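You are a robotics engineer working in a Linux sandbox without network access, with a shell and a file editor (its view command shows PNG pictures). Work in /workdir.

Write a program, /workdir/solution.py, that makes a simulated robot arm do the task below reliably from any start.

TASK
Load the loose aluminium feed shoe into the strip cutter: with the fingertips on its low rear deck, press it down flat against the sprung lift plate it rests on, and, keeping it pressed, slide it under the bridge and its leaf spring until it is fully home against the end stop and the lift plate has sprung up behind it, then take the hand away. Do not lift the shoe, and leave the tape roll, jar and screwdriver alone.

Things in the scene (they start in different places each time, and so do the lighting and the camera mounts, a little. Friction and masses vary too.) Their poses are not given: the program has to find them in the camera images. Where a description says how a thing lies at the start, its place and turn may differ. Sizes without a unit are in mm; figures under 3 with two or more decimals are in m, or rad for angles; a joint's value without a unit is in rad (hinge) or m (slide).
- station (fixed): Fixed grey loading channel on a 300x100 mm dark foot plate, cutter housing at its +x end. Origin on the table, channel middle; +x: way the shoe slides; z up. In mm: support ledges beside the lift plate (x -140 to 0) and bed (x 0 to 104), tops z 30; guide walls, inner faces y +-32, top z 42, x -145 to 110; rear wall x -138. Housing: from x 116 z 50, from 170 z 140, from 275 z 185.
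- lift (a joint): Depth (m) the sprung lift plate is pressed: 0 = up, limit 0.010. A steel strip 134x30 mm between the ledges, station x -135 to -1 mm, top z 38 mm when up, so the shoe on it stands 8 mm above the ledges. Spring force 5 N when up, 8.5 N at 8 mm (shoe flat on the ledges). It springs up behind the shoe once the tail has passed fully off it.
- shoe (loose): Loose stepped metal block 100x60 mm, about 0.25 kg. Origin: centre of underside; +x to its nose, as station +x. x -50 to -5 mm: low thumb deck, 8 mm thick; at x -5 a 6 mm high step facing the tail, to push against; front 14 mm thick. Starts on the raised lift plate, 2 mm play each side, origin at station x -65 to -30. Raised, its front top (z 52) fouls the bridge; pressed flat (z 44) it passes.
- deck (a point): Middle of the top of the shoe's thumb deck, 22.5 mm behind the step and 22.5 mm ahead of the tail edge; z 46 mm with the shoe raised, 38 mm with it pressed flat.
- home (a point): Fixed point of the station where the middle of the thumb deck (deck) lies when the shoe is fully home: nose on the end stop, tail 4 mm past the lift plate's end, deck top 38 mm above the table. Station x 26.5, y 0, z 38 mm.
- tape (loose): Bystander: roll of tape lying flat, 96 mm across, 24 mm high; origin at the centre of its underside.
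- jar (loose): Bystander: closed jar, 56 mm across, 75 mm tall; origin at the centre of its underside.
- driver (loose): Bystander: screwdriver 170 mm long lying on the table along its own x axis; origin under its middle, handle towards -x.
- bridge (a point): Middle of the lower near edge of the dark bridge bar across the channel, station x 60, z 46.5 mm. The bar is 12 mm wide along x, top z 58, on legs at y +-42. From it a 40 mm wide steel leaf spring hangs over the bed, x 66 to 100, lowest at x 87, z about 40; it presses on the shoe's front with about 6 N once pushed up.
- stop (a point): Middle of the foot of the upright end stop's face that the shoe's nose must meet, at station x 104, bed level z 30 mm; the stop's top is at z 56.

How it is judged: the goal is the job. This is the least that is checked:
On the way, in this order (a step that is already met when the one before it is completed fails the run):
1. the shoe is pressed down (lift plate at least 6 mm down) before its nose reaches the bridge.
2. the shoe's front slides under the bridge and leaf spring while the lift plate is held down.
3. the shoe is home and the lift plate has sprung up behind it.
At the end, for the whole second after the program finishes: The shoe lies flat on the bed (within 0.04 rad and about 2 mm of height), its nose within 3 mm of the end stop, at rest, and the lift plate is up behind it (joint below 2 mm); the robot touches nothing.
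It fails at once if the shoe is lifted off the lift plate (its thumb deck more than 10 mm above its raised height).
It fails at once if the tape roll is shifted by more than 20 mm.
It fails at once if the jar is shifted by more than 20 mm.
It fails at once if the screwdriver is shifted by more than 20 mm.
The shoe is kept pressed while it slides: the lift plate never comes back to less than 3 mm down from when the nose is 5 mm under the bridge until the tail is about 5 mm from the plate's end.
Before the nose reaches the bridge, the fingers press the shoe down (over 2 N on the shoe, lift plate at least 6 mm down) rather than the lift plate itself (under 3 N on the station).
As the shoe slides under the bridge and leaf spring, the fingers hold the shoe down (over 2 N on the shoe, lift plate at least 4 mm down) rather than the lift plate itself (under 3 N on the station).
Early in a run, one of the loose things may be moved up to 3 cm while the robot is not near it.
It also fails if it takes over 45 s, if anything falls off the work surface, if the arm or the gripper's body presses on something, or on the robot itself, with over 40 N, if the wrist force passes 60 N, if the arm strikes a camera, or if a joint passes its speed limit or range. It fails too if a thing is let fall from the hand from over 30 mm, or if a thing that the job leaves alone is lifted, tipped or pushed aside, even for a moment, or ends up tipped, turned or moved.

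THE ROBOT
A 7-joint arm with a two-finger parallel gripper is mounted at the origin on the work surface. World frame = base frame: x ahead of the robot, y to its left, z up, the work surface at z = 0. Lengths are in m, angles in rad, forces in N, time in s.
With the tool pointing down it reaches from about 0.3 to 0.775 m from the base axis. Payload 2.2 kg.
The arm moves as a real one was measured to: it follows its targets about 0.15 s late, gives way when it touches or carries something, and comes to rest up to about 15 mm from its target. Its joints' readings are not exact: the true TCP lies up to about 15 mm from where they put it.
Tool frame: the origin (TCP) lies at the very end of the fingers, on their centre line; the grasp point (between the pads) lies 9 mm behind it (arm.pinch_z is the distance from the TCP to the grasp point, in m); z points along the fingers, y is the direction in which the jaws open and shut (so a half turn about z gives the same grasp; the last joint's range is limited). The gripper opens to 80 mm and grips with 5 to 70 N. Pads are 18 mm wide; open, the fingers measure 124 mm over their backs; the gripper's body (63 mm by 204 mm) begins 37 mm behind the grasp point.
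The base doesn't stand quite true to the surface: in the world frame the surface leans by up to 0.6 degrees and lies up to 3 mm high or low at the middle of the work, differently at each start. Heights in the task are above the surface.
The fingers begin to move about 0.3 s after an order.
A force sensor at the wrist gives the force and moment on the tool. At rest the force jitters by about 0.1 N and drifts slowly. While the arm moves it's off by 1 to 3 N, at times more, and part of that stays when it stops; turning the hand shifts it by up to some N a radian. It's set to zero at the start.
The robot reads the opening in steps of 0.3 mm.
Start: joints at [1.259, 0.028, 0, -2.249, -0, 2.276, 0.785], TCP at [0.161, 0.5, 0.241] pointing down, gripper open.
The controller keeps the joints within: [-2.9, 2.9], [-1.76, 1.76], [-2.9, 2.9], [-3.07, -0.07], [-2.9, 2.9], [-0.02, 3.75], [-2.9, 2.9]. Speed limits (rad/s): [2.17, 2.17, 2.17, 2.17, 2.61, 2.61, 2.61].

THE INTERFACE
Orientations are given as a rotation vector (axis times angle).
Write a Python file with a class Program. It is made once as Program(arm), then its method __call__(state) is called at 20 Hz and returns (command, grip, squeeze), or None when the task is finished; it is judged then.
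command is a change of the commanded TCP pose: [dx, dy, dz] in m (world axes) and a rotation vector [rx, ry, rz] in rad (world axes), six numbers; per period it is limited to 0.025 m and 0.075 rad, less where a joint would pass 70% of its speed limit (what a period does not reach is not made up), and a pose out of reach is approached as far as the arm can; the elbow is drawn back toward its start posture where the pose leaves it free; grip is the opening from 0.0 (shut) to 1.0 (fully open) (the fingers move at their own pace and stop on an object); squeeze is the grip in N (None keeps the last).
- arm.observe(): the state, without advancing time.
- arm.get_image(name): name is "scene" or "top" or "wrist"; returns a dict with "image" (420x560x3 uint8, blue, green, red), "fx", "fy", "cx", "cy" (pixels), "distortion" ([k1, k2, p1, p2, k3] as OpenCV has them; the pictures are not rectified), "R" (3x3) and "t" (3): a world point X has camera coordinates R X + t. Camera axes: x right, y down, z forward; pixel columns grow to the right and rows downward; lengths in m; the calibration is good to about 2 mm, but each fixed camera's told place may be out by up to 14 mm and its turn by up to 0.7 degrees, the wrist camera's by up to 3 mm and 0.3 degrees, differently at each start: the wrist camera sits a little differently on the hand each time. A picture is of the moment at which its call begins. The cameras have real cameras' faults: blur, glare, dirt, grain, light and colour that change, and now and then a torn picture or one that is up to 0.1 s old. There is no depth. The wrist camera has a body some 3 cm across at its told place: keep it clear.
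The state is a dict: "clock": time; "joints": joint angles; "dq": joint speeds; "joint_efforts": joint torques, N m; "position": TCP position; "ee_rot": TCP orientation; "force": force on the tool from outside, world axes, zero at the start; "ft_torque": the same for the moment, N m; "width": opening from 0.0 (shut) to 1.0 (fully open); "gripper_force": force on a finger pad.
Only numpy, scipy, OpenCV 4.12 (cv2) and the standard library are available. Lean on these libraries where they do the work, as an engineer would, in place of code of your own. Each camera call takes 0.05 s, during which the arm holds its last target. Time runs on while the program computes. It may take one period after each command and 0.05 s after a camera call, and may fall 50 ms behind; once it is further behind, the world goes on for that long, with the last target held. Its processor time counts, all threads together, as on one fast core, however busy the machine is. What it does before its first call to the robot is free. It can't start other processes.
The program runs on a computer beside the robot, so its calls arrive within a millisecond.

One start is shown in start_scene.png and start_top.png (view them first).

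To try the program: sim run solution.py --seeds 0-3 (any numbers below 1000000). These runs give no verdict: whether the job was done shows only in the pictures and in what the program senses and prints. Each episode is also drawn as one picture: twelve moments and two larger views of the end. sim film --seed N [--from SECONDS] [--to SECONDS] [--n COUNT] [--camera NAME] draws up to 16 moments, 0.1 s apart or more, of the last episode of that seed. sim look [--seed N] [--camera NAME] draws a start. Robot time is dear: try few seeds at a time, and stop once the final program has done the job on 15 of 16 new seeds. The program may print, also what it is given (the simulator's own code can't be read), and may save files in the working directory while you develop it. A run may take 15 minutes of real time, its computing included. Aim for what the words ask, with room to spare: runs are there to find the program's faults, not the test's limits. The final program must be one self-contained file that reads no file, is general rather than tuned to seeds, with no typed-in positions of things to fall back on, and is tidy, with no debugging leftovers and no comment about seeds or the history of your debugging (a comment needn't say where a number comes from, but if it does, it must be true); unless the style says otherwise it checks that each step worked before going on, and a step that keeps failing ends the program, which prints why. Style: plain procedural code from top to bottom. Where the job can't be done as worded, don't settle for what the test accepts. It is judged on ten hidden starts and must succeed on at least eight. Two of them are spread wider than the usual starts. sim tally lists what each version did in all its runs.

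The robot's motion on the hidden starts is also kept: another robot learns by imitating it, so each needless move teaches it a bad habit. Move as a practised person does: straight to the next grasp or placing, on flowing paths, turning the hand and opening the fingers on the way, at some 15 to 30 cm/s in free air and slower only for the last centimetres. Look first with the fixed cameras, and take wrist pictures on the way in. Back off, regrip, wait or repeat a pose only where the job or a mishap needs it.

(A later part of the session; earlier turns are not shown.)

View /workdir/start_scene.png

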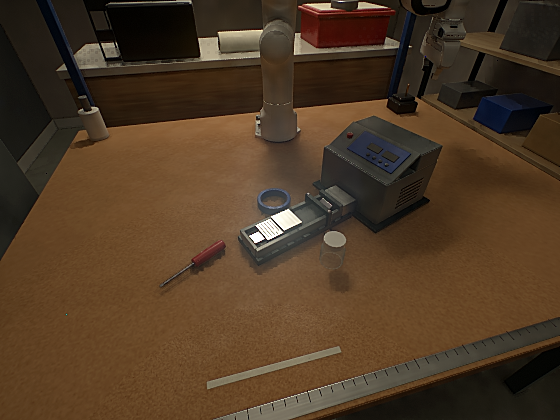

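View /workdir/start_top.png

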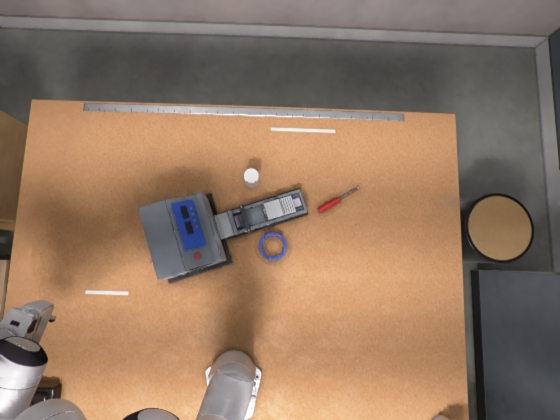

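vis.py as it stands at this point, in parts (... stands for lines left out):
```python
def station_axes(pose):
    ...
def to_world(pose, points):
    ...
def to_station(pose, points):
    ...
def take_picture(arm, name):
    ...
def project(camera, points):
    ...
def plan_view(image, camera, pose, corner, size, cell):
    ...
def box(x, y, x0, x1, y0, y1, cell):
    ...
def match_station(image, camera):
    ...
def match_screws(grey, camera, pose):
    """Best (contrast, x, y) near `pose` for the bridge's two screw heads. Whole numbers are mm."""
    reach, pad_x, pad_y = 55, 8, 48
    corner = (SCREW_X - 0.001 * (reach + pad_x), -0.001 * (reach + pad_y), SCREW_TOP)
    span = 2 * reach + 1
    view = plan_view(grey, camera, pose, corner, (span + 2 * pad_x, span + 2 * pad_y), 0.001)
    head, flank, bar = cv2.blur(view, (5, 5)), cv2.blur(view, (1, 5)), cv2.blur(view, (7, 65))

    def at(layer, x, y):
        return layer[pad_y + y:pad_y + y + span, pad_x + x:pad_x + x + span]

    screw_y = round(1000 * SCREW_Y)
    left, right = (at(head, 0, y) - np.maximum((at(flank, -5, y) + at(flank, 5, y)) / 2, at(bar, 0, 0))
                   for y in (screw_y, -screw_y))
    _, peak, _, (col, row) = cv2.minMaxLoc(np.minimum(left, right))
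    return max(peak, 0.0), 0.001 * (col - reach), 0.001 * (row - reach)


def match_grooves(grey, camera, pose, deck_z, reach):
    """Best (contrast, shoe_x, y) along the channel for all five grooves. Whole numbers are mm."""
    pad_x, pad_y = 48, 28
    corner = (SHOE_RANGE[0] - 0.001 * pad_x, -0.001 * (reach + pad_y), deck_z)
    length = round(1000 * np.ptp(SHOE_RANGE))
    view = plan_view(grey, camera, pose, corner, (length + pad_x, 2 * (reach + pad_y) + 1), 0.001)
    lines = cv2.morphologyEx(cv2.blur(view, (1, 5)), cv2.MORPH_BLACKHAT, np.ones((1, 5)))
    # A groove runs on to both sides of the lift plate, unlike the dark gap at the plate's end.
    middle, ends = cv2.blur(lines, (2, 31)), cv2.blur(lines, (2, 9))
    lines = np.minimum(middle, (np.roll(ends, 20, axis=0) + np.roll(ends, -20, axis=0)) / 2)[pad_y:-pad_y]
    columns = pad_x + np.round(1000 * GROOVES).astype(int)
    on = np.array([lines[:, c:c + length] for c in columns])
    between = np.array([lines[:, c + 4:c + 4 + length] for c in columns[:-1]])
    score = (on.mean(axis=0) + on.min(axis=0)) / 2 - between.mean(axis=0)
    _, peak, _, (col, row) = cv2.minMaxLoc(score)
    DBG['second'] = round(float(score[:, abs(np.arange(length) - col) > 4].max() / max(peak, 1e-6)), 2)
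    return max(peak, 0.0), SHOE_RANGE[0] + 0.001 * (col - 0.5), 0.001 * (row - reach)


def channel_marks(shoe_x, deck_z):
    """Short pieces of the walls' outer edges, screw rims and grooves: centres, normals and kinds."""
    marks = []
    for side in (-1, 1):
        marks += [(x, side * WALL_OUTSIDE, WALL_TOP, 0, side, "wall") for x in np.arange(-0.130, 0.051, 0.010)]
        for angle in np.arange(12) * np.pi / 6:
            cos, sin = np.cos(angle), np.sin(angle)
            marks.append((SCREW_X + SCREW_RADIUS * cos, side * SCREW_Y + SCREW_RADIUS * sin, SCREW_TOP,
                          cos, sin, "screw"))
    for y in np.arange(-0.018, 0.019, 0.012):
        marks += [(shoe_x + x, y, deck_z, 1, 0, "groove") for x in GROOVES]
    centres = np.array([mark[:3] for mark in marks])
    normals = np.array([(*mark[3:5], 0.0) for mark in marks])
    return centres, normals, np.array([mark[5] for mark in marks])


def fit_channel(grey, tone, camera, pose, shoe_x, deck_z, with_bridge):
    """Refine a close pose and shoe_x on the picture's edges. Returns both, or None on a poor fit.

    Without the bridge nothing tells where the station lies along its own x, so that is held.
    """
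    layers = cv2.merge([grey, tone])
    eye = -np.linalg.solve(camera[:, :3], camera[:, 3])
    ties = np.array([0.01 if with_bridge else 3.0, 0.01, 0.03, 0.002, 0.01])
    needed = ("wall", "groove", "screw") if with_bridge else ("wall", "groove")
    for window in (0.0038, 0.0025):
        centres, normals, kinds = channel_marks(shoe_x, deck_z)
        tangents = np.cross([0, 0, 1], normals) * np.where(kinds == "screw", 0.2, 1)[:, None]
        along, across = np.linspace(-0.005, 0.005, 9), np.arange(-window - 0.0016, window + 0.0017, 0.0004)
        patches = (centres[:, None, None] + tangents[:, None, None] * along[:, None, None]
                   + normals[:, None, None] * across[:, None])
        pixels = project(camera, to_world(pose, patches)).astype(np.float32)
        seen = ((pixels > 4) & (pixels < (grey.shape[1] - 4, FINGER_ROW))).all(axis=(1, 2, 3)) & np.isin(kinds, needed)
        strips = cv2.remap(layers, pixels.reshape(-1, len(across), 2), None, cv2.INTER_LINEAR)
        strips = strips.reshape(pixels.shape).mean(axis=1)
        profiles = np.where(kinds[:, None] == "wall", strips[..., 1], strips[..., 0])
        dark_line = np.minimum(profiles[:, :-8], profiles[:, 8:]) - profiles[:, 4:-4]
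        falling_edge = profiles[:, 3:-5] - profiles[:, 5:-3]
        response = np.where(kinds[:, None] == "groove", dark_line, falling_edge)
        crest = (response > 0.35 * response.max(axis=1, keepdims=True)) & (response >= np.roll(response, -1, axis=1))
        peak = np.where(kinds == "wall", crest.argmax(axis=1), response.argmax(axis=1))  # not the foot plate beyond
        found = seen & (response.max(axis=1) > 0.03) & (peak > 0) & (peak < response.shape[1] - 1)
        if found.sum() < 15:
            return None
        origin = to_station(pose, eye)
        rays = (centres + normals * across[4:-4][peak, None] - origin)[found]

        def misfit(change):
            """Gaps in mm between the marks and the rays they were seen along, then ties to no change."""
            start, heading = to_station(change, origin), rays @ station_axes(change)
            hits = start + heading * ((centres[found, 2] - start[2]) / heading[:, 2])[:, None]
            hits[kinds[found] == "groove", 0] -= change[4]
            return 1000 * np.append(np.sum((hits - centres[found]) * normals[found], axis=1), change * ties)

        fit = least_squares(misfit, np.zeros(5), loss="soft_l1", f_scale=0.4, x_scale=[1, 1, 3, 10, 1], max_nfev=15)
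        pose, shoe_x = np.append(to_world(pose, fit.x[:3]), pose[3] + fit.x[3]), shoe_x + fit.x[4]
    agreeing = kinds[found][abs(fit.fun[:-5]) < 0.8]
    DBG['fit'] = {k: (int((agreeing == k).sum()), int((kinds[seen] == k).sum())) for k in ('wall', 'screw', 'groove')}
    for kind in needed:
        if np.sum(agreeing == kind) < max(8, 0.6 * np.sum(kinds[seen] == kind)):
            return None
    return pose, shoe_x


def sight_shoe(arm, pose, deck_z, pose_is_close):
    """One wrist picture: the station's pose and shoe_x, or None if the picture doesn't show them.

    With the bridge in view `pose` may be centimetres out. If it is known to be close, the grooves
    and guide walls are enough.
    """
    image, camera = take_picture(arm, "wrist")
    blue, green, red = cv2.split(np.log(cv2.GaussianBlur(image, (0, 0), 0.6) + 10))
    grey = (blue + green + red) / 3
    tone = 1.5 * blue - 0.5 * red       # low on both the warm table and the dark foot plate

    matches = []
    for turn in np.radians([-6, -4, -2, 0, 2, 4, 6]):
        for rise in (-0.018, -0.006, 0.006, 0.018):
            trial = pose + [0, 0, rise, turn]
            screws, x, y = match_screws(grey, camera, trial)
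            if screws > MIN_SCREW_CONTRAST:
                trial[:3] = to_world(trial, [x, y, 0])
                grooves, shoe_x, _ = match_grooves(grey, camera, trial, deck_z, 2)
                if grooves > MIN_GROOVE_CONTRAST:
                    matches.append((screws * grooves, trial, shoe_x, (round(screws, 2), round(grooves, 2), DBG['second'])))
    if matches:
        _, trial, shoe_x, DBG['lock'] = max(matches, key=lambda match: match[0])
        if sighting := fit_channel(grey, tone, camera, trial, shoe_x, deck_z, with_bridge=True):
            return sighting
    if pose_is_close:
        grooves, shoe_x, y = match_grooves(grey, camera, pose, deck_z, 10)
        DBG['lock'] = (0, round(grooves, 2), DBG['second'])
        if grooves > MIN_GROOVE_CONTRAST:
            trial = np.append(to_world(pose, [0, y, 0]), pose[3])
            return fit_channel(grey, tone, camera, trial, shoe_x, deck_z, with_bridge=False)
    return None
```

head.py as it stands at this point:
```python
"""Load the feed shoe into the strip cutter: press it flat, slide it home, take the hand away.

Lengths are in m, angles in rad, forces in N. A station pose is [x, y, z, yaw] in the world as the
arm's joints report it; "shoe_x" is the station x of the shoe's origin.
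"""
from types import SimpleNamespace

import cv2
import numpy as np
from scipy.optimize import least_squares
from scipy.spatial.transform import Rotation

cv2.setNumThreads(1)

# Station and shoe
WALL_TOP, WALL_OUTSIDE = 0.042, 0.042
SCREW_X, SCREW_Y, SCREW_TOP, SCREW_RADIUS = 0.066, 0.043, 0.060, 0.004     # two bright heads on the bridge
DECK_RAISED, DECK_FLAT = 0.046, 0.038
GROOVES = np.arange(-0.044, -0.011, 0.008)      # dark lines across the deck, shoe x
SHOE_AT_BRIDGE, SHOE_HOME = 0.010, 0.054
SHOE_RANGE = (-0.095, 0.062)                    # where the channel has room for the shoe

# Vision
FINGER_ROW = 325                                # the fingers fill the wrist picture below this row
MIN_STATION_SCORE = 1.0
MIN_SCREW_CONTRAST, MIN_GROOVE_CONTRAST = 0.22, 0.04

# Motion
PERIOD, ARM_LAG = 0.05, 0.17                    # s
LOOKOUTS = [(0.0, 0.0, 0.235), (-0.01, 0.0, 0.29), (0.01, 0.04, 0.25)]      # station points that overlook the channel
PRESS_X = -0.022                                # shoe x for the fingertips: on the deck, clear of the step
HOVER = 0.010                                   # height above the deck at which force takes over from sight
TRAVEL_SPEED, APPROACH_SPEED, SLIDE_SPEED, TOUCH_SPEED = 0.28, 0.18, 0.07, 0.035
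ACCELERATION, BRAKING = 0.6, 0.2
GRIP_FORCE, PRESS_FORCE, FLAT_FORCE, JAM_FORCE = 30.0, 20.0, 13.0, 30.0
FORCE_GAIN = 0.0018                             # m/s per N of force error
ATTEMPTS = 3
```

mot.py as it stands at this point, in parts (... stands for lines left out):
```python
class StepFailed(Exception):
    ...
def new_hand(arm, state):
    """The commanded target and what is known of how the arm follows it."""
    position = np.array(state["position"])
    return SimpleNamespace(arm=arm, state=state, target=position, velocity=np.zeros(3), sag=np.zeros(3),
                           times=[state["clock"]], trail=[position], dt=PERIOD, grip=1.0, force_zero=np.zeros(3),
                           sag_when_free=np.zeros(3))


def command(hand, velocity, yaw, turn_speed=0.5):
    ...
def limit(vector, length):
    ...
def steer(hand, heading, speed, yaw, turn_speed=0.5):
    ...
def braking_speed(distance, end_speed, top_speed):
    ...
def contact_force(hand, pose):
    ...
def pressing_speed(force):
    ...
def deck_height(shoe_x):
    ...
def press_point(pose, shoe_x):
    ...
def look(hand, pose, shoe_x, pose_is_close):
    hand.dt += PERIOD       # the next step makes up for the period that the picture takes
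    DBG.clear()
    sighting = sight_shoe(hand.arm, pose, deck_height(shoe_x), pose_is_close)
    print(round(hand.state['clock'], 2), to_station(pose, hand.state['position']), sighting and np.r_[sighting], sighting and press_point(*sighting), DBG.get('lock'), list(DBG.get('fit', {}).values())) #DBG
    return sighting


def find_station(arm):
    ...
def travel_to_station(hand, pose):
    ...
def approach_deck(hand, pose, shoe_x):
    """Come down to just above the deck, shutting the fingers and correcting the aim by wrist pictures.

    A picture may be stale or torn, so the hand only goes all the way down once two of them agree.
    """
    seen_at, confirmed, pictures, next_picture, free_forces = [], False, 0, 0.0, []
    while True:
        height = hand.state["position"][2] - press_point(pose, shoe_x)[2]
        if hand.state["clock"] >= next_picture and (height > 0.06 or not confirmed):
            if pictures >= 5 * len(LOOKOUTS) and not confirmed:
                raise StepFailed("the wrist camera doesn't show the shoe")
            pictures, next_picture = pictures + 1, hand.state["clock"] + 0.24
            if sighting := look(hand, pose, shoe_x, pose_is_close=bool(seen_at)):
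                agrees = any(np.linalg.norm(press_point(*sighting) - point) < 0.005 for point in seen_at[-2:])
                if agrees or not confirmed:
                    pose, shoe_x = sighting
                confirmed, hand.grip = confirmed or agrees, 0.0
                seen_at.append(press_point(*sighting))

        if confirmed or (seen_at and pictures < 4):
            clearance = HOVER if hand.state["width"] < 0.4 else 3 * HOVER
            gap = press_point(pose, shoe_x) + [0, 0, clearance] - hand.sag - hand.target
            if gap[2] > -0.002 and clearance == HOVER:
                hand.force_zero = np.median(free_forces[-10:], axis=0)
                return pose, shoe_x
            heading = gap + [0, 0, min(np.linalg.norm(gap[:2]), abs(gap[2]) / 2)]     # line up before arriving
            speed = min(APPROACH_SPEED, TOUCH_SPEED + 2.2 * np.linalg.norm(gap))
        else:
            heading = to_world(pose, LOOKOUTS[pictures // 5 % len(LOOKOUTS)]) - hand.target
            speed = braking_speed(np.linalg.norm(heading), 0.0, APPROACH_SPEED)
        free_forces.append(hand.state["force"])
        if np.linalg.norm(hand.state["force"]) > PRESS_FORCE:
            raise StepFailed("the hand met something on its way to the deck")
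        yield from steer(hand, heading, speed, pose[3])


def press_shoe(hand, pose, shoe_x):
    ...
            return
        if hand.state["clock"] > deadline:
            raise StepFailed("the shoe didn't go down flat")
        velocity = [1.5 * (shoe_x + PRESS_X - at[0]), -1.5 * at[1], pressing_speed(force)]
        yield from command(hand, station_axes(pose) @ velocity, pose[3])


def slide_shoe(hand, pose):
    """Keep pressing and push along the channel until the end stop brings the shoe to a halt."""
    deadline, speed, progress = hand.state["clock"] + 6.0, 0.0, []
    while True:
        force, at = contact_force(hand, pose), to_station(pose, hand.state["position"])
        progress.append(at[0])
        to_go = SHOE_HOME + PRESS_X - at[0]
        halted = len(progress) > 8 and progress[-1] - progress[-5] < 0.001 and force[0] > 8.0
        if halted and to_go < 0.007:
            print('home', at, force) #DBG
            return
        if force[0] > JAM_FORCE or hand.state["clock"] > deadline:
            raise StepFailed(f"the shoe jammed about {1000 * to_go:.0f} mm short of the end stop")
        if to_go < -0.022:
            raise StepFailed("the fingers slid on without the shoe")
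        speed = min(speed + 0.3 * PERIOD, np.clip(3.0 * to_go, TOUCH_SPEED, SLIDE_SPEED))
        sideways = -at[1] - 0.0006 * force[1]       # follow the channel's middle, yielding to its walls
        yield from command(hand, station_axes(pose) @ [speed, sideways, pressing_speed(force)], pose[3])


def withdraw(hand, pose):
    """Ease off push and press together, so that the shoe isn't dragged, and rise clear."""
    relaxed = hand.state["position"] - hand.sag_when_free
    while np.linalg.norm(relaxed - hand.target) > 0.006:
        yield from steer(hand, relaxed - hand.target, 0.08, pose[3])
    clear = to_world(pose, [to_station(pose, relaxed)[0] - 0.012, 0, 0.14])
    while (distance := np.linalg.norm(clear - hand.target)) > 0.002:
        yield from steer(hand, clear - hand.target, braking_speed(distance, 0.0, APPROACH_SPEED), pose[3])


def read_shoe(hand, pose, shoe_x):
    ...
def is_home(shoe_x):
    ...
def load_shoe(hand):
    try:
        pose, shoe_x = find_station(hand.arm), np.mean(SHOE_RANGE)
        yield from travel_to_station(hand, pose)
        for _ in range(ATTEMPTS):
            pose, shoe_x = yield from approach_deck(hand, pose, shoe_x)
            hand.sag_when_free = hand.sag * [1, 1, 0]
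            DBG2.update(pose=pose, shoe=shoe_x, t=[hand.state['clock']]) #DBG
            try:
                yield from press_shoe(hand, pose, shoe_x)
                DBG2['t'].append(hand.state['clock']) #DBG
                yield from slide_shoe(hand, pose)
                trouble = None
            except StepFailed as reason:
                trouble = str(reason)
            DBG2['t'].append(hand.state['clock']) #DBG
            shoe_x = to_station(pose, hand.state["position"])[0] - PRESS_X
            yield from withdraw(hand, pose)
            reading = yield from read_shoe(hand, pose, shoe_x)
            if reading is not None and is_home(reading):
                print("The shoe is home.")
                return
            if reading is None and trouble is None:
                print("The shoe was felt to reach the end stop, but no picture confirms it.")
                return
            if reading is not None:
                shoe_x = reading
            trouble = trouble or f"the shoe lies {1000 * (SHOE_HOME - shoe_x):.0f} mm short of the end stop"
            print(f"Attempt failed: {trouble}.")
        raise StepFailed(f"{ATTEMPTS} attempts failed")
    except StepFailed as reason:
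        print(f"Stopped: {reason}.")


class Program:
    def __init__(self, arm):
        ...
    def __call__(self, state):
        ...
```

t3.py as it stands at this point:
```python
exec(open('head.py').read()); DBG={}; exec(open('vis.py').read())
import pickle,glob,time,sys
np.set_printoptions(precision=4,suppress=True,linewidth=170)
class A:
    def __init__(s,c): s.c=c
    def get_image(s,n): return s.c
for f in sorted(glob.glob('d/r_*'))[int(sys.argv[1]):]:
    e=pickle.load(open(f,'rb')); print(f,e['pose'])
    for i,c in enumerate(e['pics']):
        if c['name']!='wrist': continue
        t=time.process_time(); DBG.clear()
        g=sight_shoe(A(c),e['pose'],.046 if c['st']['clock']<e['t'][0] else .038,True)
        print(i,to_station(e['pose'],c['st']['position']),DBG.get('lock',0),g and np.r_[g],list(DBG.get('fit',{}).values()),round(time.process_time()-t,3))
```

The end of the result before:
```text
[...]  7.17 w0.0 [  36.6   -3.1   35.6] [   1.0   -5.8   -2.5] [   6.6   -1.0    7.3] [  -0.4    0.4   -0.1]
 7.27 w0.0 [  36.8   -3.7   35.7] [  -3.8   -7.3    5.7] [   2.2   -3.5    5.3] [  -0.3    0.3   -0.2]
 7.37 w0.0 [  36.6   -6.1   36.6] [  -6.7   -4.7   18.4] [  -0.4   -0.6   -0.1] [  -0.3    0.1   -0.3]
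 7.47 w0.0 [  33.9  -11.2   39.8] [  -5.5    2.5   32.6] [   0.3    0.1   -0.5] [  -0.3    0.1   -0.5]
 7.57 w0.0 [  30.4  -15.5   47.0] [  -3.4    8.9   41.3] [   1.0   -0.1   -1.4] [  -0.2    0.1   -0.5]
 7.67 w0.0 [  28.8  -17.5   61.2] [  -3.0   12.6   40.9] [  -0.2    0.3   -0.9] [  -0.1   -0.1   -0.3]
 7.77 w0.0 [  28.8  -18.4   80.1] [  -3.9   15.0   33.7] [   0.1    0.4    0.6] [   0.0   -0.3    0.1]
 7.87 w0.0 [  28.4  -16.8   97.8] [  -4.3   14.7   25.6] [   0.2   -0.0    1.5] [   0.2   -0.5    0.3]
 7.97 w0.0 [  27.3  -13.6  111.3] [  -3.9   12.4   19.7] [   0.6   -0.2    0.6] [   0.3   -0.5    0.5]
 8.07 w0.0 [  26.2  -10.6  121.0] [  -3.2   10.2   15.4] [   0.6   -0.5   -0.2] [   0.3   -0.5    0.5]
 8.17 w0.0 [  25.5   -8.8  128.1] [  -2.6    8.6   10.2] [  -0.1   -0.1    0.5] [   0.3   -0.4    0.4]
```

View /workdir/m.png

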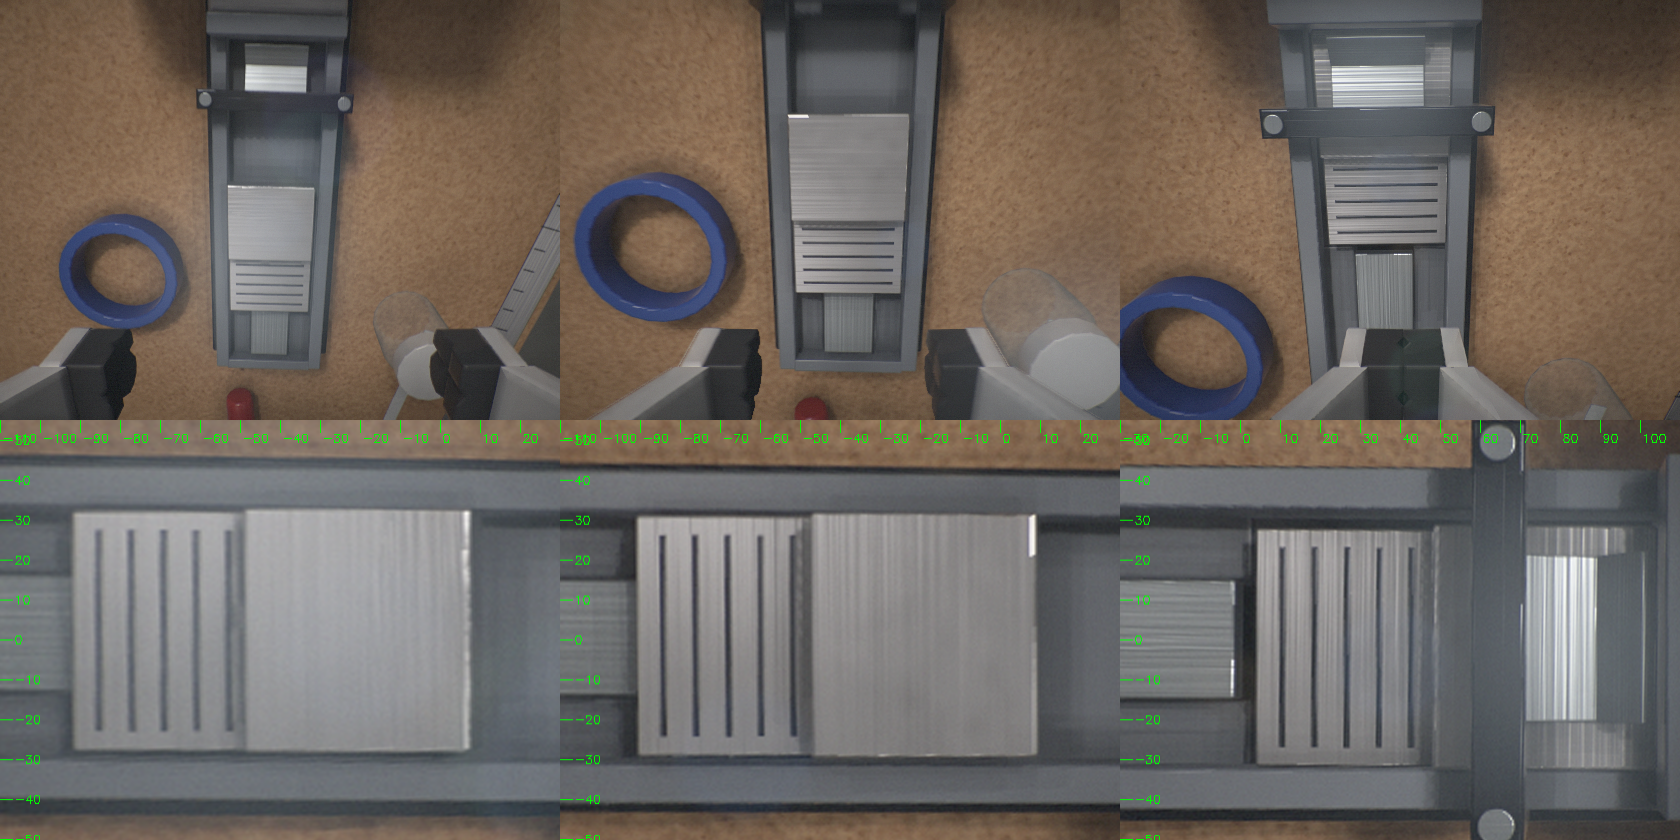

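```bash
cd /workdir; python3 - <<'E'
s=open('vis.py').read()
i=s.index('def match_grooves'); j=s.index('def channel_marks')
s=s[:i]+'''def match_deck(grey, camera, pose, deck_z, reach):
    """Best (contrast, shoe_x, y) along the channel for the deck's grooves and tail. Whole numbers are mm."""
    pad_x, pad_y = 58, 28
    corner = (SHOE_RANGE[0] - 0.001 * pad_x, -0.001 * (reach + pad_y), deck_z)
    length = round(1000 * np.ptp(SHOE_RANGE))
    view = plan_view(grey, camera, pose, corner, (length + pad_x, 2 * (reach + pad_y) + 1), 0.001)

    def beside_plate(layer):
        layer = cv2.blur(layer, (2, 9))
        return (np.roll(layer, 20, axis=0) + np.roll(layer, -20, axis=0)) / 2

    def at(layer, columns):
        return np.array([layer[pad_y:-pad_y, pad_x + x:pad_x + x + length] for x in columns])

    lines = cv2.morphologyEx(cv2.blur(view, (1, 5)), cv2.MORPH_BLACKHAT, np.ones((1, 5)))
    lines = np.minimum(cv2.blur(lines, (2, 31)), beside_plate(lines))
    columns = np.round(1000 * GROOVES).astype(int)
    grooves = at(lines, columns)
    contrast = (grooves.mean(axis=0) + grooves.min(axis=0)) / 2 - at(lines, columns[:-1] + 4).mean(axis=0)

    # A shadow can pass for a groove and shift the match by one; the bright tail over the dark ledges settles it.
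    sides = beside_plate(view)
    tail = at(sides, [-47, -46]).max(axis=0) - at(sides, range(-57, -51)).max(axis=0)
    score = contrast * np.interp(tail, [0.0, 0.3], [0.3, 1.0])
    _, peak, _, (col, row) = cv2.minMaxLoc(score)
    DBG['second'] = round(float(score[:, abs(np.arange(length) - col) > 4].max() / max(peak, 1e-6)), 2), round(float(tail[row, col]), 2) #DBG
    return peak, SHOE_RANGE[0] + 0.001 * (col - 0.5), 0.001 * (row - reach)


'''+s[j:]
s=s.replace("deck_z, with_bridge):","deck_z, clear_rows, with_bridge):").replace("4, FINGER_ROW)","4, clear_rows)")
s=s.replace("def sight_shoe(arm, pose, deck_z, pose_is_close):","def sight_shoe(arm, pose, deck_z, pose_is_close, fingers_open):")
s=s[:s.index('    matches = []')]+'''    clear_rows = grey.shape[0] - 4 if fingers_open else FINGER_ROW

    bridges = []
    for turn in np.radians([-6, -4, -2, 0, 2, 4, 6]):
        for rise in (-0.018, -0.006, 0.006, 0.018):
            trial = pose + [0, 0, rise, turn]
            screws, x, y = match_screws(grey, camera, trial)
            if screws > MIN_SCREW_CONTRAST:
                bridges.append((screws, np.append(to_world(trial, [x, y, 0]), trial[3])))
    matches = []
    for screws, trial in sorted(bridges, key=lambda bridge: -bridge[0])[:10]:
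        deck, shoe_x, _ = match_deck(grey, camera, trial, deck_z, 2)
        if deck > MIN_DECK_CONTRAST:
            matches.append((screws * deck, trial, shoe_x))
            DBG[screws * deck] = (round(screws, 2), round(deck, 2), *DBG['second']) #DBG
    if matches:
        _, trial, shoe_x = max(matches, key=lambda match: match[0])
        DBG['lock'] = DBG[_] #DBG
        if sighting := fit_channel(grey, tone, camera, trial, shoe_x, deck_z, clear_rows, with_bridge=True):
            return sighting
    if pose_is_close:
        deck, shoe_x, y = match_deck(grey, camera, pose, deck_z, 10)
        DBG['lock'] = (0, round(deck, 2), *DBG['second']) #DBG
        if deck > MIN_DECK_CONTRAST:
            trial = np.append(to_world(pose, [0, y, 0]), pose[3])
            return fit_channel(grey, tone, camera, trial, shoe_x, deck_z, clear_rows, with_bridge=False)
    return None
'''
s=s.replace("dark foot plate\n\n    clear_rows","dark foot plate\n    clear_rows").replace("for k in ('wall', 'screw', 'groove')}","for k in ('wall', 'screw', 'groove')} #DBG")
s=s.replace("return max(peak, 0.0), 0.001 * (col","return peak, 0.001 * (col")
open('vis.py','w').write(s)
h=open('head.py').read().replace('MIN_GROOVE_CONTRAST = 0.22, 0.04','MIN_DECK_CONTRAST = 0.12, 0.025')
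open('head.py','w').write(h)
m=open('mot.py').read()
m=m.replace("deck_height(shoe_x), pose_is_close)",'deck_height(shoe_x), pose_is_close, hand.state["width"] > 0.9)').replace("    DBG.clear()\n","    DBG.clear() #DBG\n")
m=m.replace(",\n                           sag_when_free=np.zeros(3))",")").replace("            hand.sag_when_free = hand.sag * [1, 1, 0]\n","")
m=m.replace('''    relaxed = hand.state["position"] - hand.sag_when_free
''','''    at = to_station(pose, hand.state["position"])
    relaxed = to_world(pose, [at[0], to_station(pose, hand.target)[1], at[2]])
''').replace('''    clear = to_world(pose, [to_station(pose, relaxed)[0] - 0.012, 0, 0.14])
''','''    clear = relaxed + station_axes(pose) @ [-0.012, 0, 0.10]
''')
m=m.replace("def slide_shoe(hand, pose):","def slide_shoe(hand, pose, seat_force):").replace("force[0] > 8.0","force[0] > seat_force").replace("len(progress) > 8","len(progress) >= 5")
m=m.replace("3.0 * to_go","1.7 * to_go").replace("for _ in range(ATTEMPTS):","for seat_force in SEAT_FORCES:").replace("slide_shoe(hand, pose)\n","slide_shoe(hand, pose, seat_force)\n").replace("{ATTEMPTS} attempts","{len(SEAT_FORCES)} attempts")
m=m.replace('''            raise StepFailed("the hand met''','''            yield from withdraw(hand, pose)
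            raise StepFailed("the hand met''')
open('mot.py','w').write(m)
h=open('head.py').read().replace('ATTEMPTS = 3\n','SEAT_FORCES = (10.0, 18.0, 24.0)                # push against the end stop in the first and any later attempts\n')
open('head.py','w').write(h)
E
sed -i "s/if c\['st'\]\['clock'\]<e\['t'\]\[0\] else .038,True)/if c['st']['clock']<min(5,e['t'][0]) else .038,True,c['st']['width']>.9)/" t3.py; python3 t3.py 0
```

```text
d/r_1799218056084009853.pkl [ 0.5274 -0.0383  0.0029  1.1223]
1 [0.02   0.063  0.2351] (0.66, 0.25, 0.38, 0.6) [ 0.5266 -0.0375  0.0056  1.1209 -0.0568] [(37, 38), (21, 24), (20, 20)] 0.065
2 [0.0014 0.0328 0.2294] (0.69, 0.29, 0.31, 0.58) [ 0.5275 -0.0382  0.0023  1.1257 -0.0584] [(38, 38), (24, 24), (20, 20)] 0.058
3 [-0.0255  0.0223  0.2047] (0.73, 0.29, 0.39, 0.7) [ 0.5276 -0.0384  0.0015  1.1299 -0.0587] [(36, 36), (23, 24), (20, 20)] 0.057
4 [-0.0454  0.012   0.1728] (0, 0.43, 0.31, 0.78) [ 0.5274 -0.0383  0.0033  1.1206 -0.0571] [(27, 36), (0, 0), (20, 20)] 0.053
5 [-0.0608  0.006   0.1359] (0, 0.46, 0.31, 0.8) [ 0.5273 -0.0383  0.0027  1.1239 -0.0565] [(30, 30), (0, 0), (20, 20)] 0.079
6 [ 0.0277 -0.0058  0.1299] (0.54, 0.31, 0.22, 0.73) [ 0.5279 -0.0368  0.0015  1.1318  0.0547] [(16, 16), (24, 24), (20, 20)] 0.067
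7 [ 0.026  -0.0052  0.136 ] (0.61, 0.33, 0.21, 0.75) [ 0.5279 -0.0369  0.0014  1.1312  0.0547] [(16, 16), (23, 24), (20, 20)] 0.059
d/r_1799218058145221836.pkl [ 0.606  -0.0335  0.0104  1.1182]
1 [0.0186 0.0443 0.2271] (0.55, 0.18, 0.13, 0.46) [ 0.6054 -0.0332  0.0125  1.1085 -0.0349] [(38, 38), (21, 24), (20, 20)] 0.059
2 [0.0043 0.0129 0.2218] (0.56, 0.18, 0.13, 0.42) [ 0.6057 -0.0336  0.0111  1.1125 -0.0357] [(38, 38), (24, 24), (20, 20)] 0.057
3 [-0.0156  0.0031  0.1951] (0.48, 0.25, 0.13, 0.57) [ 0.6061 -0.0335  0.0104  1.1174 -0.036 ] [(34, 34), (24, 24), (20, 20)] 0.056
4 [-0.0302  0.0002  0.1577] (0, 0.31, 0.13, 0.61) [ 0.6064 -0.0337  0.0074  1.1205 -0.0361] [(31, 32), (0, 0), (20, 20)] 0.074
5 [-0.0439  0.0003  0.12  ] (0, 0.34, 0.28, 0.58) [ 0.6064 -0.0337  0.0105  1.1189 -0.0343] [(26, 26), (0, 0), (20, 20)] 0.049
6 [ 0.026  -0.0071  0.1297] (0.52, 0.29, 0.22, 0.4) [ 0.6068 -0.0326  0.0107  1.1191  0.0546] [(16, 16), (24, 24), (20, 20)] 0.06
7 [ 0.0245 -0.0062  0.1359] (0.48, 0.26, 0.26, 0.35) [ 0.6068 -0.0328  0.0107  1.1195  0.0547] [(16, 16), (24, 24), (20, 20)] 0.058
d/r_1799218313761053085.pkl [ 0.4814 -0.0551  0.0106  1.4445]
1 [0.048  0.044  0.2283] (0.43, 0.17, 0.18, 0.44) [ 0.4798 -0.055   0.0117  1.4334 -0.0287] [(38, 38), (18, 24), (20, 20)] 0.035
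2 [0.0182 0.0221 0.2227] (0.56, 0.22, 0.15, 0.52) [ 0.4808 -0.0557  0.0086  1.4404 -0.0333] [(38, 38), (24, 24), (20, 20)] 0.036
3 [-0.0107  0.0129  0.1944] (0.59, 0.29, 0.18, 0.63) [ 0.4809 -0.0551  0.0094  1.4384 -0.0297] [(32, 32), (24, 24), (20, 20)] 0.035
4 [-0.0328  0.0066  0.1552] (0, 0.35, 0.18, 0.64) [ 0.4811 -0.0551  0.0097  1.4398 -0.0285] [(30, 30), (0, 0), (20, 20)] 0.047
5 [-0.0443  0.0033  0.1135] (0, 0.46, 0.3, 0.67) [ 0.4815 -0.0551  0.0105  1.4434 -0.0276] [(26, 26), (0, 0), (20, 20)] 0.047
6 [ 0.0255 -0.0088  0.1281] (0.54, 0.28, 0.25, 0.65) [ 0.4814 -0.0539  0.0105  1.4423  0.0547] [(16, 16), (24, 24), (20, 20)] 0.035
d/r_1799218314775072877.pkl [0.5514 0.1491 0.007  1.9559]
1 [0.0758 0.0359 0.2302] (0.49, 0.12, 0.17, 0.39) [ 0.5494  0.1495  0.0074  1.951  -0.0528] [(38, 38), (18, 24), (20, 20)] 0.036
2 [0.0436 0.0166 0.228 ] (0.48, 0.18, 0.16, 0.44) [ 0.5501  0.1492  0.0067  1.9539 -0.0534] [(38, 38), (20, 24), (20, 20)] 0.035
3 [0.0257 0.0069 0.2278] (0.42, 0.24, 0.18, 0.5) [ 0.5502  0.1493  0.0064  1.956  -0.0541] [(38, 38), (24, 24), (20, 20)] 0.035
4 [0.0175 0.0037 0.2246] (0.43, 0.25, 0.15, 0.52) [ 0.5502  0.1491  0.0063  1.9565 -0.0543] [(38, 38), (24, 24), (20, 20)] 0.038
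5 [-0.0109  0.0087  0.2038] (0.41, 0.24, 0.16, 0.56) [ 0.5506  0.1488  0.0063  1.9576 -0.0532] [(32, 32), (23, 24), (20, 20)] 0.04
6 [-0.0416  0.0076  0.1693] (0, 0.3, 0.17, 0.59) [ 0.551   0.1489  0.0069  1.9566 -0.0521] [(34, 34), (0, 0), (20, 20)] 0.048
7 [-0.0603  0.0049  0.1295] (0, 0.34, 0.25, 0.59) [ 0.5514  0.1491  0.007   1.9561 -0.0513] [(27, 28), (0, 0), (20, 20)] 0.03
8 [ 0.0251 -0.0096  0.1281] (0.48, 0.32, 0.19, 0.63) [0.5501 0.1511 0.0064 1.9585 0.0545] [(16, 16), (24, 24), (20, 20)] 0.037
d/r_1799218327069673934.pkl [ 0.6897 -0.0139  0.0072  1.8058]
1 [0.0559 0.0251 0.2294] (0.48, 0.17, 0.15, 0.38) [ 0.6884 -0.0152  0.0076  1.796  -0.0393] [(38, 38), (20, 24), (20, 20)] 0.037
2 [0.0268 0.0042 0.2277] (0.23, 0.23, 0.18, 0.4) [ 0.6887 -0.0152  0.0077  1.7963 -0.0396] [(38, 38), (22, 24), (20, 20)] 0.034
3 [ 0.0092 -0.0067  0.2235] (0.42, 0.14, 0.28, 0.36) [ 0.6888 -0.0154  0.0066  1.7981 -0.0401] [(38, 38), (24, 24), (20, 20)] 0.036
4 [-0.0186 -0.001   0.1959] (0.6, 0.13, 0.35, 0.44) [ 0.6893 -0.0156  0.0066  1.802  -0.0395] [(32, 32), (23, 24), (20, 20)] 0.035
5 [-0.045   0.0011  0.1584] (0, 0.21, 0.38, 0.54) [ 0.6895 -0.014   0.0074  1.7985 -0.04  ] [(33, 33), (0, 0), (20, 20)] 0.032
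6 [-0.0614  0.0005  0.1178] (0, 0.32, 0.44, 0.56) [ 0.6901 -0.0138  0.007   1.8012 -0.0395] [(27, 27), (0, 0), (20, 20)] 0.032
7 [ 0.0128 -0.0104  0.1285] (0.24, 0.18, 0.47, 0.43) [ 0.6895 -0.0137  0.0062  1.8037  0.0541] [(18, 18), (24, 24), (20, 20)] 0.036
8 [ 0.0128 -0.0093  0.1346] (0.24, 0.21, 0.38, 0.44) [ 0.6894 -0.0139  0.0062  1.8024  0.0541] [(18, 18), (24, 24), (20, 20)] 0.035
9 [ 0.0129 -0.009   0.1353] (0.25, 0.21, 0.38, 0.43) [ 0.6894 -0.0139  0.006   1.8015  0.054 ] [(18, 18), (24, 24), (20, 20)] 0.037
10 [ 0.0143 -0.0056  0.1319] (0.27, 0.18, 0.41, 0.44) [ 0.6895 -0.0138  0.0062  1.8052  0.0542] [(18, 18), (24, 24), (20, 20)] 0.039
11 [0.0216 0.0075 0.0985] (0.26, 0.12, 0.44, 0.21) [ 0.6897 -0.0136  0.0061  1.8033  0.0539] [(12, 12), (22, 24), (20, 20)] 0.053
12 [ 0.0112 -0.0034  0.1296] (0.23, 0.19, 0.42, 0.43) [ 0.6896 -0.0138  0.006   1.8026  0.0541] [(18, 18), (24, 24), (20, 20)] 0.04
13 [ 0.0106 -0.0034  0.135 ] (0.24, 0.21, 0.38, 0.4) [ 0.6895 -0.0139  0.0061  1.8021  0.0541] [(20, 20), (24, 24), (20, 20)] 0.036
14 [ 0.0106 -0.0032  0.1355] (0.24, 0.22, 0.37, 0.43) [ 0.6895 -0.0139  0.0062  1.8023  0.0541] [(20, 20), (24, 24), (20, 20)] 0.034
15 [ 0.0117 -0.0021  0.1337] (0.24, 0.17, 0.4, 0.44) [ 0.6894 -0.0139  0.0059  1.8013  0.0541] [(18, 18), (24, 24), (20, 20)] 0.036
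16 [0.0201 0.006  0.0991] (0.23, 0.1, 0.5, 0.19) [ 0.6897 -0.0137  0.0058  1.803   0.0538] [(12, 12), (24, 24), (20, 20)] 0.035
17 [ 0.0146 -0.004   0.1291] (0.25, 0.2, 0.37, 0.42) [ 0.6896 -0.0138  0.0062  1.8021  0.0542] [(18, 18), (24, 24), (20, 20)] 0.034
18 [ 0.0138 -0.0034  0.1351] (0.42, 0.14, 0.23, 0.31) [ 0.6895 -0.014   0.006   1.8016  0.0541] [(18, 18), (24, 24), (20, 20)] 0.039
```

```bash
cd /workdir; sed -i 's/np.radians(\[-6, -4, -2, 0, 2, 4, 6\])/np.radians(np.arange(-8, 9, 2))/' vis.py; cat > t4.py <<'E'
exec(open('head.py').read()); DBG={}; exec(open('vis.py').read())
import pickle,glob,time,sys,collections
np.set_printoptions(precision=4,suppress=True,linewidth=170)
class A:
    def __init__(s,c): s.c=c
    def get_image(s,n): return s.c
rng=np.random.default_rng(0); res=collections.defaultdict(list)
yy,xx=np.mgrid[:420,:560]
def deg(im,m):
    f=im.astype(np.float32)
    if m=='noise': f=f*.6+rng.normal(0,10,f.shape)
    if m=='blur': f=cv2.GaussianBlur(f,(0,0),1.4)+rng.normal(0,3,f.shape)
    if m=='bright': f=f*2.0
    if m=='glare': f=f+150*np.exp(-((xx-rng.uniform(200,360))**2+(yy-rng.uniform(50,330))**2)/2/110**2)[...,None]
    if m=='dirt': f=f*(1-.7*np.exp(-((xx-rng.uniform(200,360))**2+(yy-rng.uniform(50,330))**2)/2/25**2))[...,None]
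    if m=='tear': r=rng.integers(60,330); f[r:]=np.roll(f[r:],rng.integers(4,20),1)
    if m=='cast': f=f*rng.uniform(.75,1.25,3)
    return np.clip(f,0,255).astype(np.uint8)
for f in sorted(glob.glob('d/r_*')):
    e=pickle.load(open(f,'rb'))
    for c in [c for c in e['pics'] if c['name']=='wrist'][:2]:
        op=c['st']['width']>.9
        g0=sight_shoe(A(c),e['pose'],.046,False,op)
        if g0 is None: continue
        d0=to_world(g0[0],[g0[1]-.022,0,.046])
        for m in('none','noise','blur','bright','glare','dirt','tear','cast'):
            for k in range(3):
                p=g0[0]+rng.uniform(-1,1,4)*[.035,.035,.018,.1]
                g=sight_shoe(A(dict(c,image=deg(c['image'],m))),p,.046,False,op)
                res[m].append(np.nan if g is None else 1000*np.linalg.norm(to_world(g[0],[g[1]-.022,0,.046])-d0))
for m,v in res.items():
    v=np.array(v); print(m,len(v),'none',np.isnan(v).sum(),'>3mm',(v>3).sum(),'max',np.nanmax(v).round(1))
E
python3 t4.py
```

```text
none 30 none 0 >3mm 0 max 0.3
noise 30 none 0 >3mm 2 max 3.6
blur 30 none 2 >3mm 0 max 1.4
bright 30 none 6 >3mm 0 max 1.0
glare 30 none 16 >3mm 0 max 0.9
dirt 30 none 2 >3mm 0 max 0.6
tear 30 none 13 >3mm 9 max 13.8
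cast 30 none 0 >3mm 0 max 0.7
```

```bash
cd /workdir; for s in $(seq 20 59); do sim look --seed $s --camera wrist; done | awk '{print $2}' > l.txt; python3 -c "
import cv2,numpy as np
I=[cv2.putText(cv2.resize(cv2.imread(f.strip()),(224,168),interpolation=cv2.INTER_NEAREST),str(20+i),(5,20),0,.6,(0,255,0),2) for i,f in enumerate(open('l.txt'))]
cv2.imwrite('m.png',np.vstack([np.hstack(I[i*8:i*8+8]) for i in range(5)]))"
```

View /workdir/m.png

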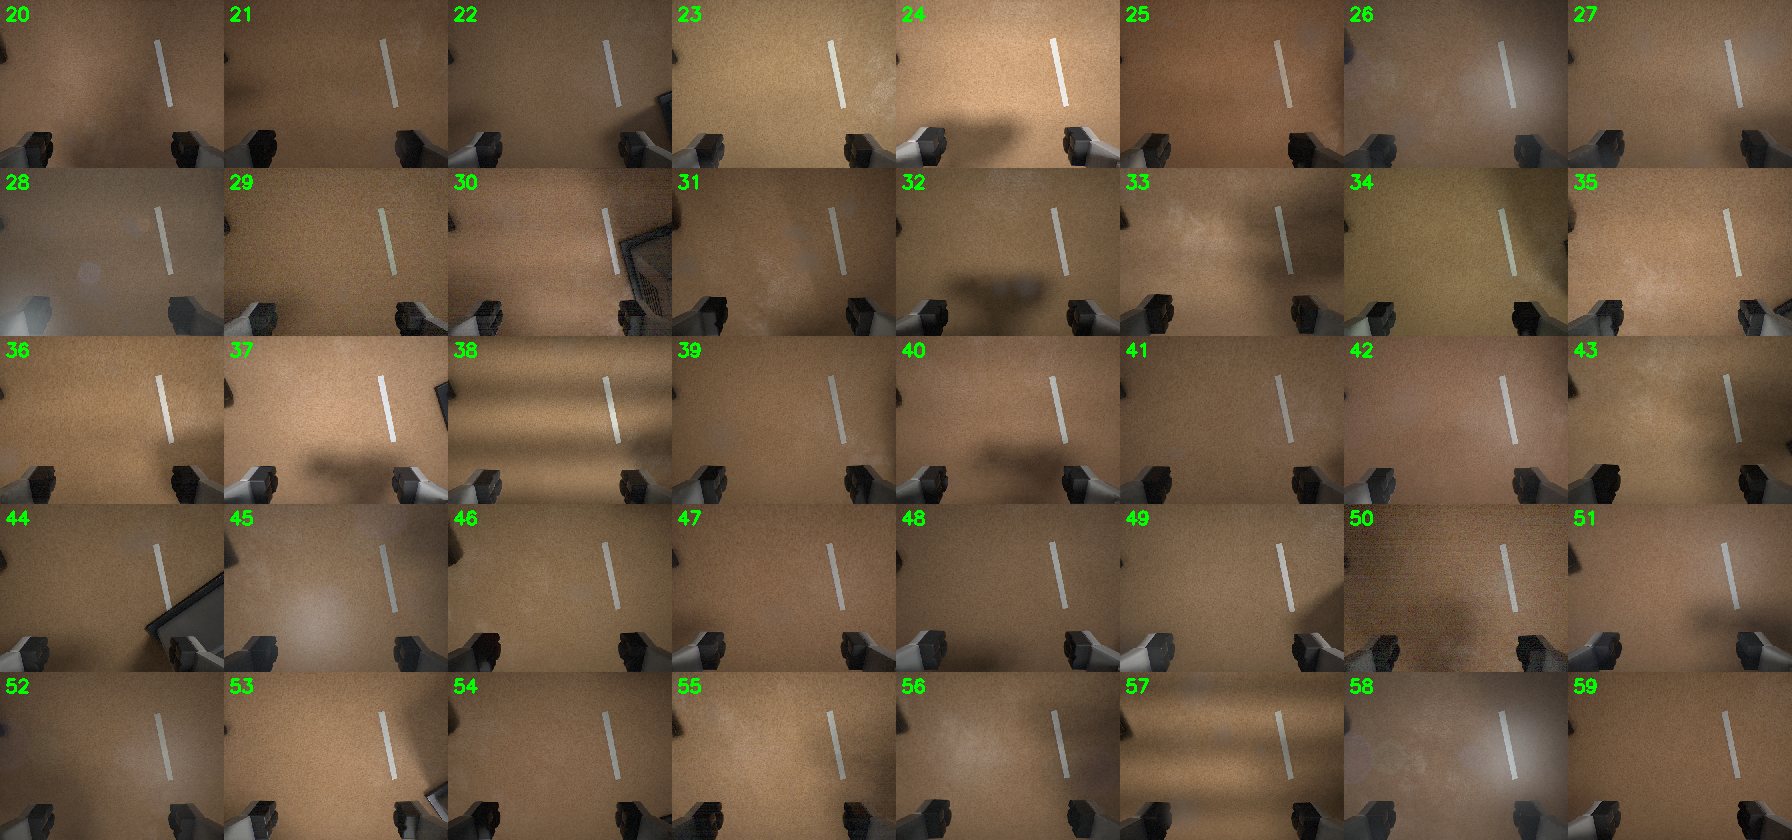

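```bash
cd /workdir; cat head.py vis.py mot.py tail.py > dev.py; sim run dev.py --seeds 24,28,44,45,50
```

```text
seed 24: ran (10.37 s, 0.17 s of it while the program computed)
  peaks (forces smoothed over 0.04 s; joint_speed as a share of its limit): {'wrist_N': 23.8, 'joint_speed': 0.38}
  printed:
    coarse 1.703547716140747 [ 0.57   -0.05    0.      1.5708]
    2.87 [0.0467 0.0412 0.2373] [ 0.5814 -0.0747  0.0084  1.5523 -0.0431] [ 0.5802 -0.1397  0.0544] (0.41, 0.16, 0.17, 0.59) [(38, 38), (21, 24), (20, 20)]
    3.12 [0.0379 0.0312 0.2244] [ 0.5823 -0.0756  0.0072  1.5551 -0.0438] [ 0.5812 -0.1415  0.0532] (0.42, 0.19, 0.18, 0.46) [(38, 38), (24, 24), (20, 20)]
    3.37 [0.0042 0.0238 0.2001] [ 0.5829 -0.0756  0.0065  1.5575 -0.0444] [ 0.582  -0.142   0.0525] (0.56, 0.23, 0.18, 0.53) [(30, 30), (24, 24), (20, 20)]
    3.62 [-0.0264  0.0162  0.1717] [ 0.5834 -0.0754  0.0069  1.5566 -0.0441] [ 0.5824 -0.1415  0.0529] (0.69, 0.25, 0.25, 0.48) [(32, 32), (24, 24), (20, 20)]
    3.87 [-0.05    0.0081  0.1343] [ 0.584  -0.0754  0.007   1.556  -0.0435] [ 0.583 -0.141  0.053] (0, 0.4, 0.24, 0.48) [(29, 29), (0, 0), (20, 20)]
    flat [-0.065  -0.0037  0.0389] [-1.0672 -1.8735 13.764 ] [-0.1802  0.193  -0.5835]
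    home [ 0.0356 -0.0032  0.0391] [13.1508  1.1674 19.398 ]
    9.02 [ 0.0251 -0.0006  0.1268] [ 0.5839 -0.0745  0.0073  1.5615  0.0546] [ 0.5842 -0.0418  0.0453] (0.61, 0.37, 0.21, 0.42) [(16, 16), (24, 24), (20, 20)]
    The shoe is home.
    /workdir/d/r_1799218608557548143.pkl
seed 28: ran (10.27 s, 0.32 s of it while the program computed)
  peaks (forces smoothed over 0.04 s; joint_speed as a share of its limit): {'wrist_N': 25.41, 'joint_speed': 0.24}
  printed:
    coarse 1.7247343063354492 [0.51   0.07   0.     1.1345]
    2.57 [0.0203 0.0557 0.238 ] [ 0.5206  0.0534  0.0073  1.1197 -0.0617] [ 0.4841 -0.0219  0.0533] (0.25, 0.12, 0.17, 0.39) [(35, 38), (24, 24), (20, 20)]
    2.82 [0.0131 0.0385 0.2252] [ 0.5208  0.0533  0.0069  1.1249 -0.0619] [ 0.4846 -0.0224  0.0529] (0.44, 0.13, 0.19, 0.36) [(38, 38), (24, 24), (20, 20)]
    3.07 [-0.0187  0.0217  0.2035] [ 0.5209  0.0531  0.0063  1.1303 -0.0621] [ 0.4851 -0.023   0.0523] (0.51, 0.14, 0.19, 0.38) [(35, 35), (24, 24), (20, 20)]
    3.32 [-0.0478  0.0108  0.1724] [ 0.5208  0.0531  0.0059  1.1299 -0.0619] [ 0.485  -0.0227  0.0519] (0, 0.2, 0.19, 0.42) [(34, 34), (0, 0), (20, 20)]
    3.57 [-0.0704  0.0048  0.1354] [ 0.5205  0.0533  0.0061  1.1341 -0.0609] [ 0.4854 -0.0219  0.0521] (0, 0.21, 0.23, 0.4) [(30, 30), (0, 0), (20, 20)]
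    flat [-0.0818 -0.0017  0.0398] [ 2.3824 -4.0901 17.2331] [-0.4368 -0.1776 -0.3105]
    home [ 0.0349 -0.0008  0.0409] [13.1429 -1.6954 20.9439]
    8.77 [ 0.0294 -0.0041  0.129 ] None None None []
    8.92 [ 0.0285 -0.0038  0.1354] [0.5208 0.0545 0.0079 1.132  0.0551] [0.5349 0.0845 0.0459] (0.35, 0.34, 0.16, 0.58) [(16, 16), (24, 24), (20, 20)]
    The shoe is home.
    /workdir/d/r_1799218607983128025.pkl
seed 44: ran (10.02 s, 0.17 s of it while the program computed)
  peaks (forces smoothed over 0.04 s; joint_speed as a share of its limit): {'wrist_N': 24.18, 'joint_speed': 0.45}
  printed:
    coarse 1.7014522552490234 [0.47   0.05   0.     2.0071]
    2.37 [0.063  0.0181 0.239 ] [ 0.4647  0.0471  0.0055  1.9736 -0.0587] [ 0.4963 -0.0271  0.0515] (0.66, 0.16, 0.16, 0.33) [(38, 38), (18, 24), (20, 20)]
    2.62 [0.0244 0.0072 0.228 ] [ 0.4654  0.0466  0.0048  1.9745 -0.0589] [ 0.4972 -0.0278  0.0508] (0.6, 0.25, 0.15, 0.45) [(38, 38), (22, 24), (20, 20)]
    2.87 [-0.0103  0.0066  0.2029] [ 0.4657  0.0469  0.004   1.9745 -0.059 ] [ 0.4975 -0.0276  0.05  ] (0.74, 0.26, 0.17, 0.3) [(33, 33), (24, 24), (20, 20)]
    3.12 [-0.0423  0.0045  0.1728] [ 0.466   0.047   0.0048  1.9757 -0.0576] [ 0.4974 -0.0262  0.0508] (0, 0.31, 0.18, 0.49) [(34, 34), (0, 0), (20, 20)]
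    3.37 [-0.0654  0.0027  0.1351] [ 0.4666  0.0473  0.0051  1.9751 -0.0569] [ 0.4977 -0.0253  0.0511] (0, 0.4, 0.36, 0.44) [(28, 28), (0, 0), (20, 20)]
    flat [-0.0803 -0.0033  0.036 ] [-1.3459 -2.9496 14.4406] [-0.0356 -0.4065 -0.1827]
    home [ 0.0344 -0.0025  0.034 ] [12.6835  0.4658 19.1304]
    8.67 [0.0229 0.0003 0.1242] [0.4655 0.0488 0.0033 1.9765 0.0537] [0.453  0.0779 0.0413] (0.78, 0.31, 0.23, 0.31) [(16, 16), (24, 24), (20, 20)]
    The shoe is home.
    /workdir/d/r_1799218606836977921.pkl
seed 45: ran (11.56 s, 0.31 s of it while the program computed)
  peaks (forces smoothed over 0.04 s; joint_speed as a share of its limit): {'wrist_N': 21.87, 'joint_speed': 0.44}
  printed:
    coarse 1.7911540269851685 [ 0.61   -0.13    0.      1.8326]
    3.31 [0.0588 0.0293 0.2383] [ 0.6058 -0.1398  0.0081  1.8288 -0.0463] [ 0.6233 -0.2059  0.0541] (0.32, 0.15, 0.17, 0.46) [(38, 38), (23, 24), (20, 20)]
    3.56 [0.0304 0.0092 0.2242] [ 0.6061 -0.1402  0.0075  1.8295 -0.0471] [ 0.6238 -0.2069  0.0535] (0.2, 0.11, 0.19, 0.34) [(38, 38), (24, 24), (20, 20)]
    3.81 [-0.0038  0.0078  0.1975] [ 0.6065 -0.1398  0.0075  1.8313 -0.0473] [ 0.6243 -0.2068  0.0535] (0.32, 0.16, 0.2, 0.45) [(30, 30), (24, 24), (20, 20)]
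    4.06 [-0.033   0.0068  0.1659] [ 0.607  -0.14    0.0075  1.8287 -0.0466] [ 0.6245 -0.2063  0.0535] (0.36, 0.18, 0.21, 0.51) [(32, 32), (14, 14), (20, 20)]
    4.31 [-0.0546  0.0035  0.1268] [ 0.6077 -0.1398  0.0084  1.832  -0.0457] [ 0.6251 -0.2052  0.0544] (0, 0.19, 0.32, 0.4) [(26, 26), (0, 0), (20, 20)]
    flat [-0.0681 -0.0036  0.0393] [-2.4855 -1.2553 13.6309] [ 0.114  -0.1601 -0.3512]
    home [ 0.034  -0.0019  0.038 ] [10.7663  1.5139 18.2869]
    9.51 [0.0212 0.0012 0.1277] None None None []
    9.66 [0.0211 0.0014 0.1331] None None None []
    9.81 [0.0211 0.0014 0.1339] None None None []
    9.96 [0.0211 0.0014 0.1339] None None None []
    10.11 [0.0211 0.0015 0.1339] None None None []
    The shoe was felt to reach the end stop, but no picture confirms it.
    /workdir/d/r_1799218609413546915.pkl
seed 50: ran (10.77 s, 0.17 s of it while the program computed)
  peaks (forces smoothed over 0.04 s; joint_speed as a share of its limit): {'wrist_N': 23.16, 'joint_speed': 0.46}
  printed:
    coarse 1.7686176300048828 [ 0.61   -0.09    0.      2.0071]
    3.08 [0.0593 0.0199 0.2381] [ 0.6292 -0.0889  0.0057  1.9701 -0.0547] [ 0.659  -0.1596  0.0517] (0.42, 0.12, 0.29, 0.34) [(38, 38), (21, 24), (20, 20)]
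    3.33 [0.0281 0.0292 0.2268] [ 0.6298 -0.0893  0.0048  1.9698 -0.0556] [ 0.66   -0.1608  0.0508] (0.63, 0.23, 0.31, 0.39) [(38, 38), (24, 24), (20, 20)]
    3.58 [-0.0054  0.0218  0.2013] [ 0.6305 -0.0887  0.0052  1.9699 -0.0557] [ 0.6607 -0.1603  0.0512] (0.65, 0.26, 0.37, 0.46) [(31, 31), (24, 24), (16, 16)]
    3.83 [-0.0361  0.0142  0.1704] [ 0.631  -0.0885  0.0057  1.9733 -0.0552] [ 0.6613 -0.1595  0.0517] (0, 0.36, 0.35, 0.61) [(32, 32), (0, 0), (20, 20)]
    4.08 [-0.0595  0.0079  0.1342] [ 0.6319 -0.0881  0.0055  1.9735 -0.055 ] [ 0.6621 -0.159   0.0515] (0, 0.42, 0.43, 0.57) [(28, 28), (0, 0), (20, 20)]
    flat [-0.0782 -0.0038  0.0381] [-2.4751 -1.2337 13.2753] [ 0.1914 -0.2326 -0.0847]
    home [ 0.0334 -0.0015  0.0372] [12.043   1.2567 18.5492]
    9.43 [0.0204 0.0013 0.1265] [ 0.6305 -0.0874  0.0058  1.9713  0.0538] [ 0.6181 -0.0581  0.0438] (0.49, 0.27, 0.22, 0.66) [(16, 16), (23, 24), (19, 20)]
    The shoe is home.
    /workdir/d/r_1799218619908440674.pkl
seed 24 drawn, picture: /workdir/pics/film_15_24.png
seed 28 drawn, picture: /workdir/pics/film_15_28.png
seed 44 drawn, picture: /workdir/pics/film_15_44.png
seed 45 drawn, picture: /workdir/pics/film_15_45.png
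seed 50 drawn, picture: /workdir/pics/film_15_50.png
5 run
```

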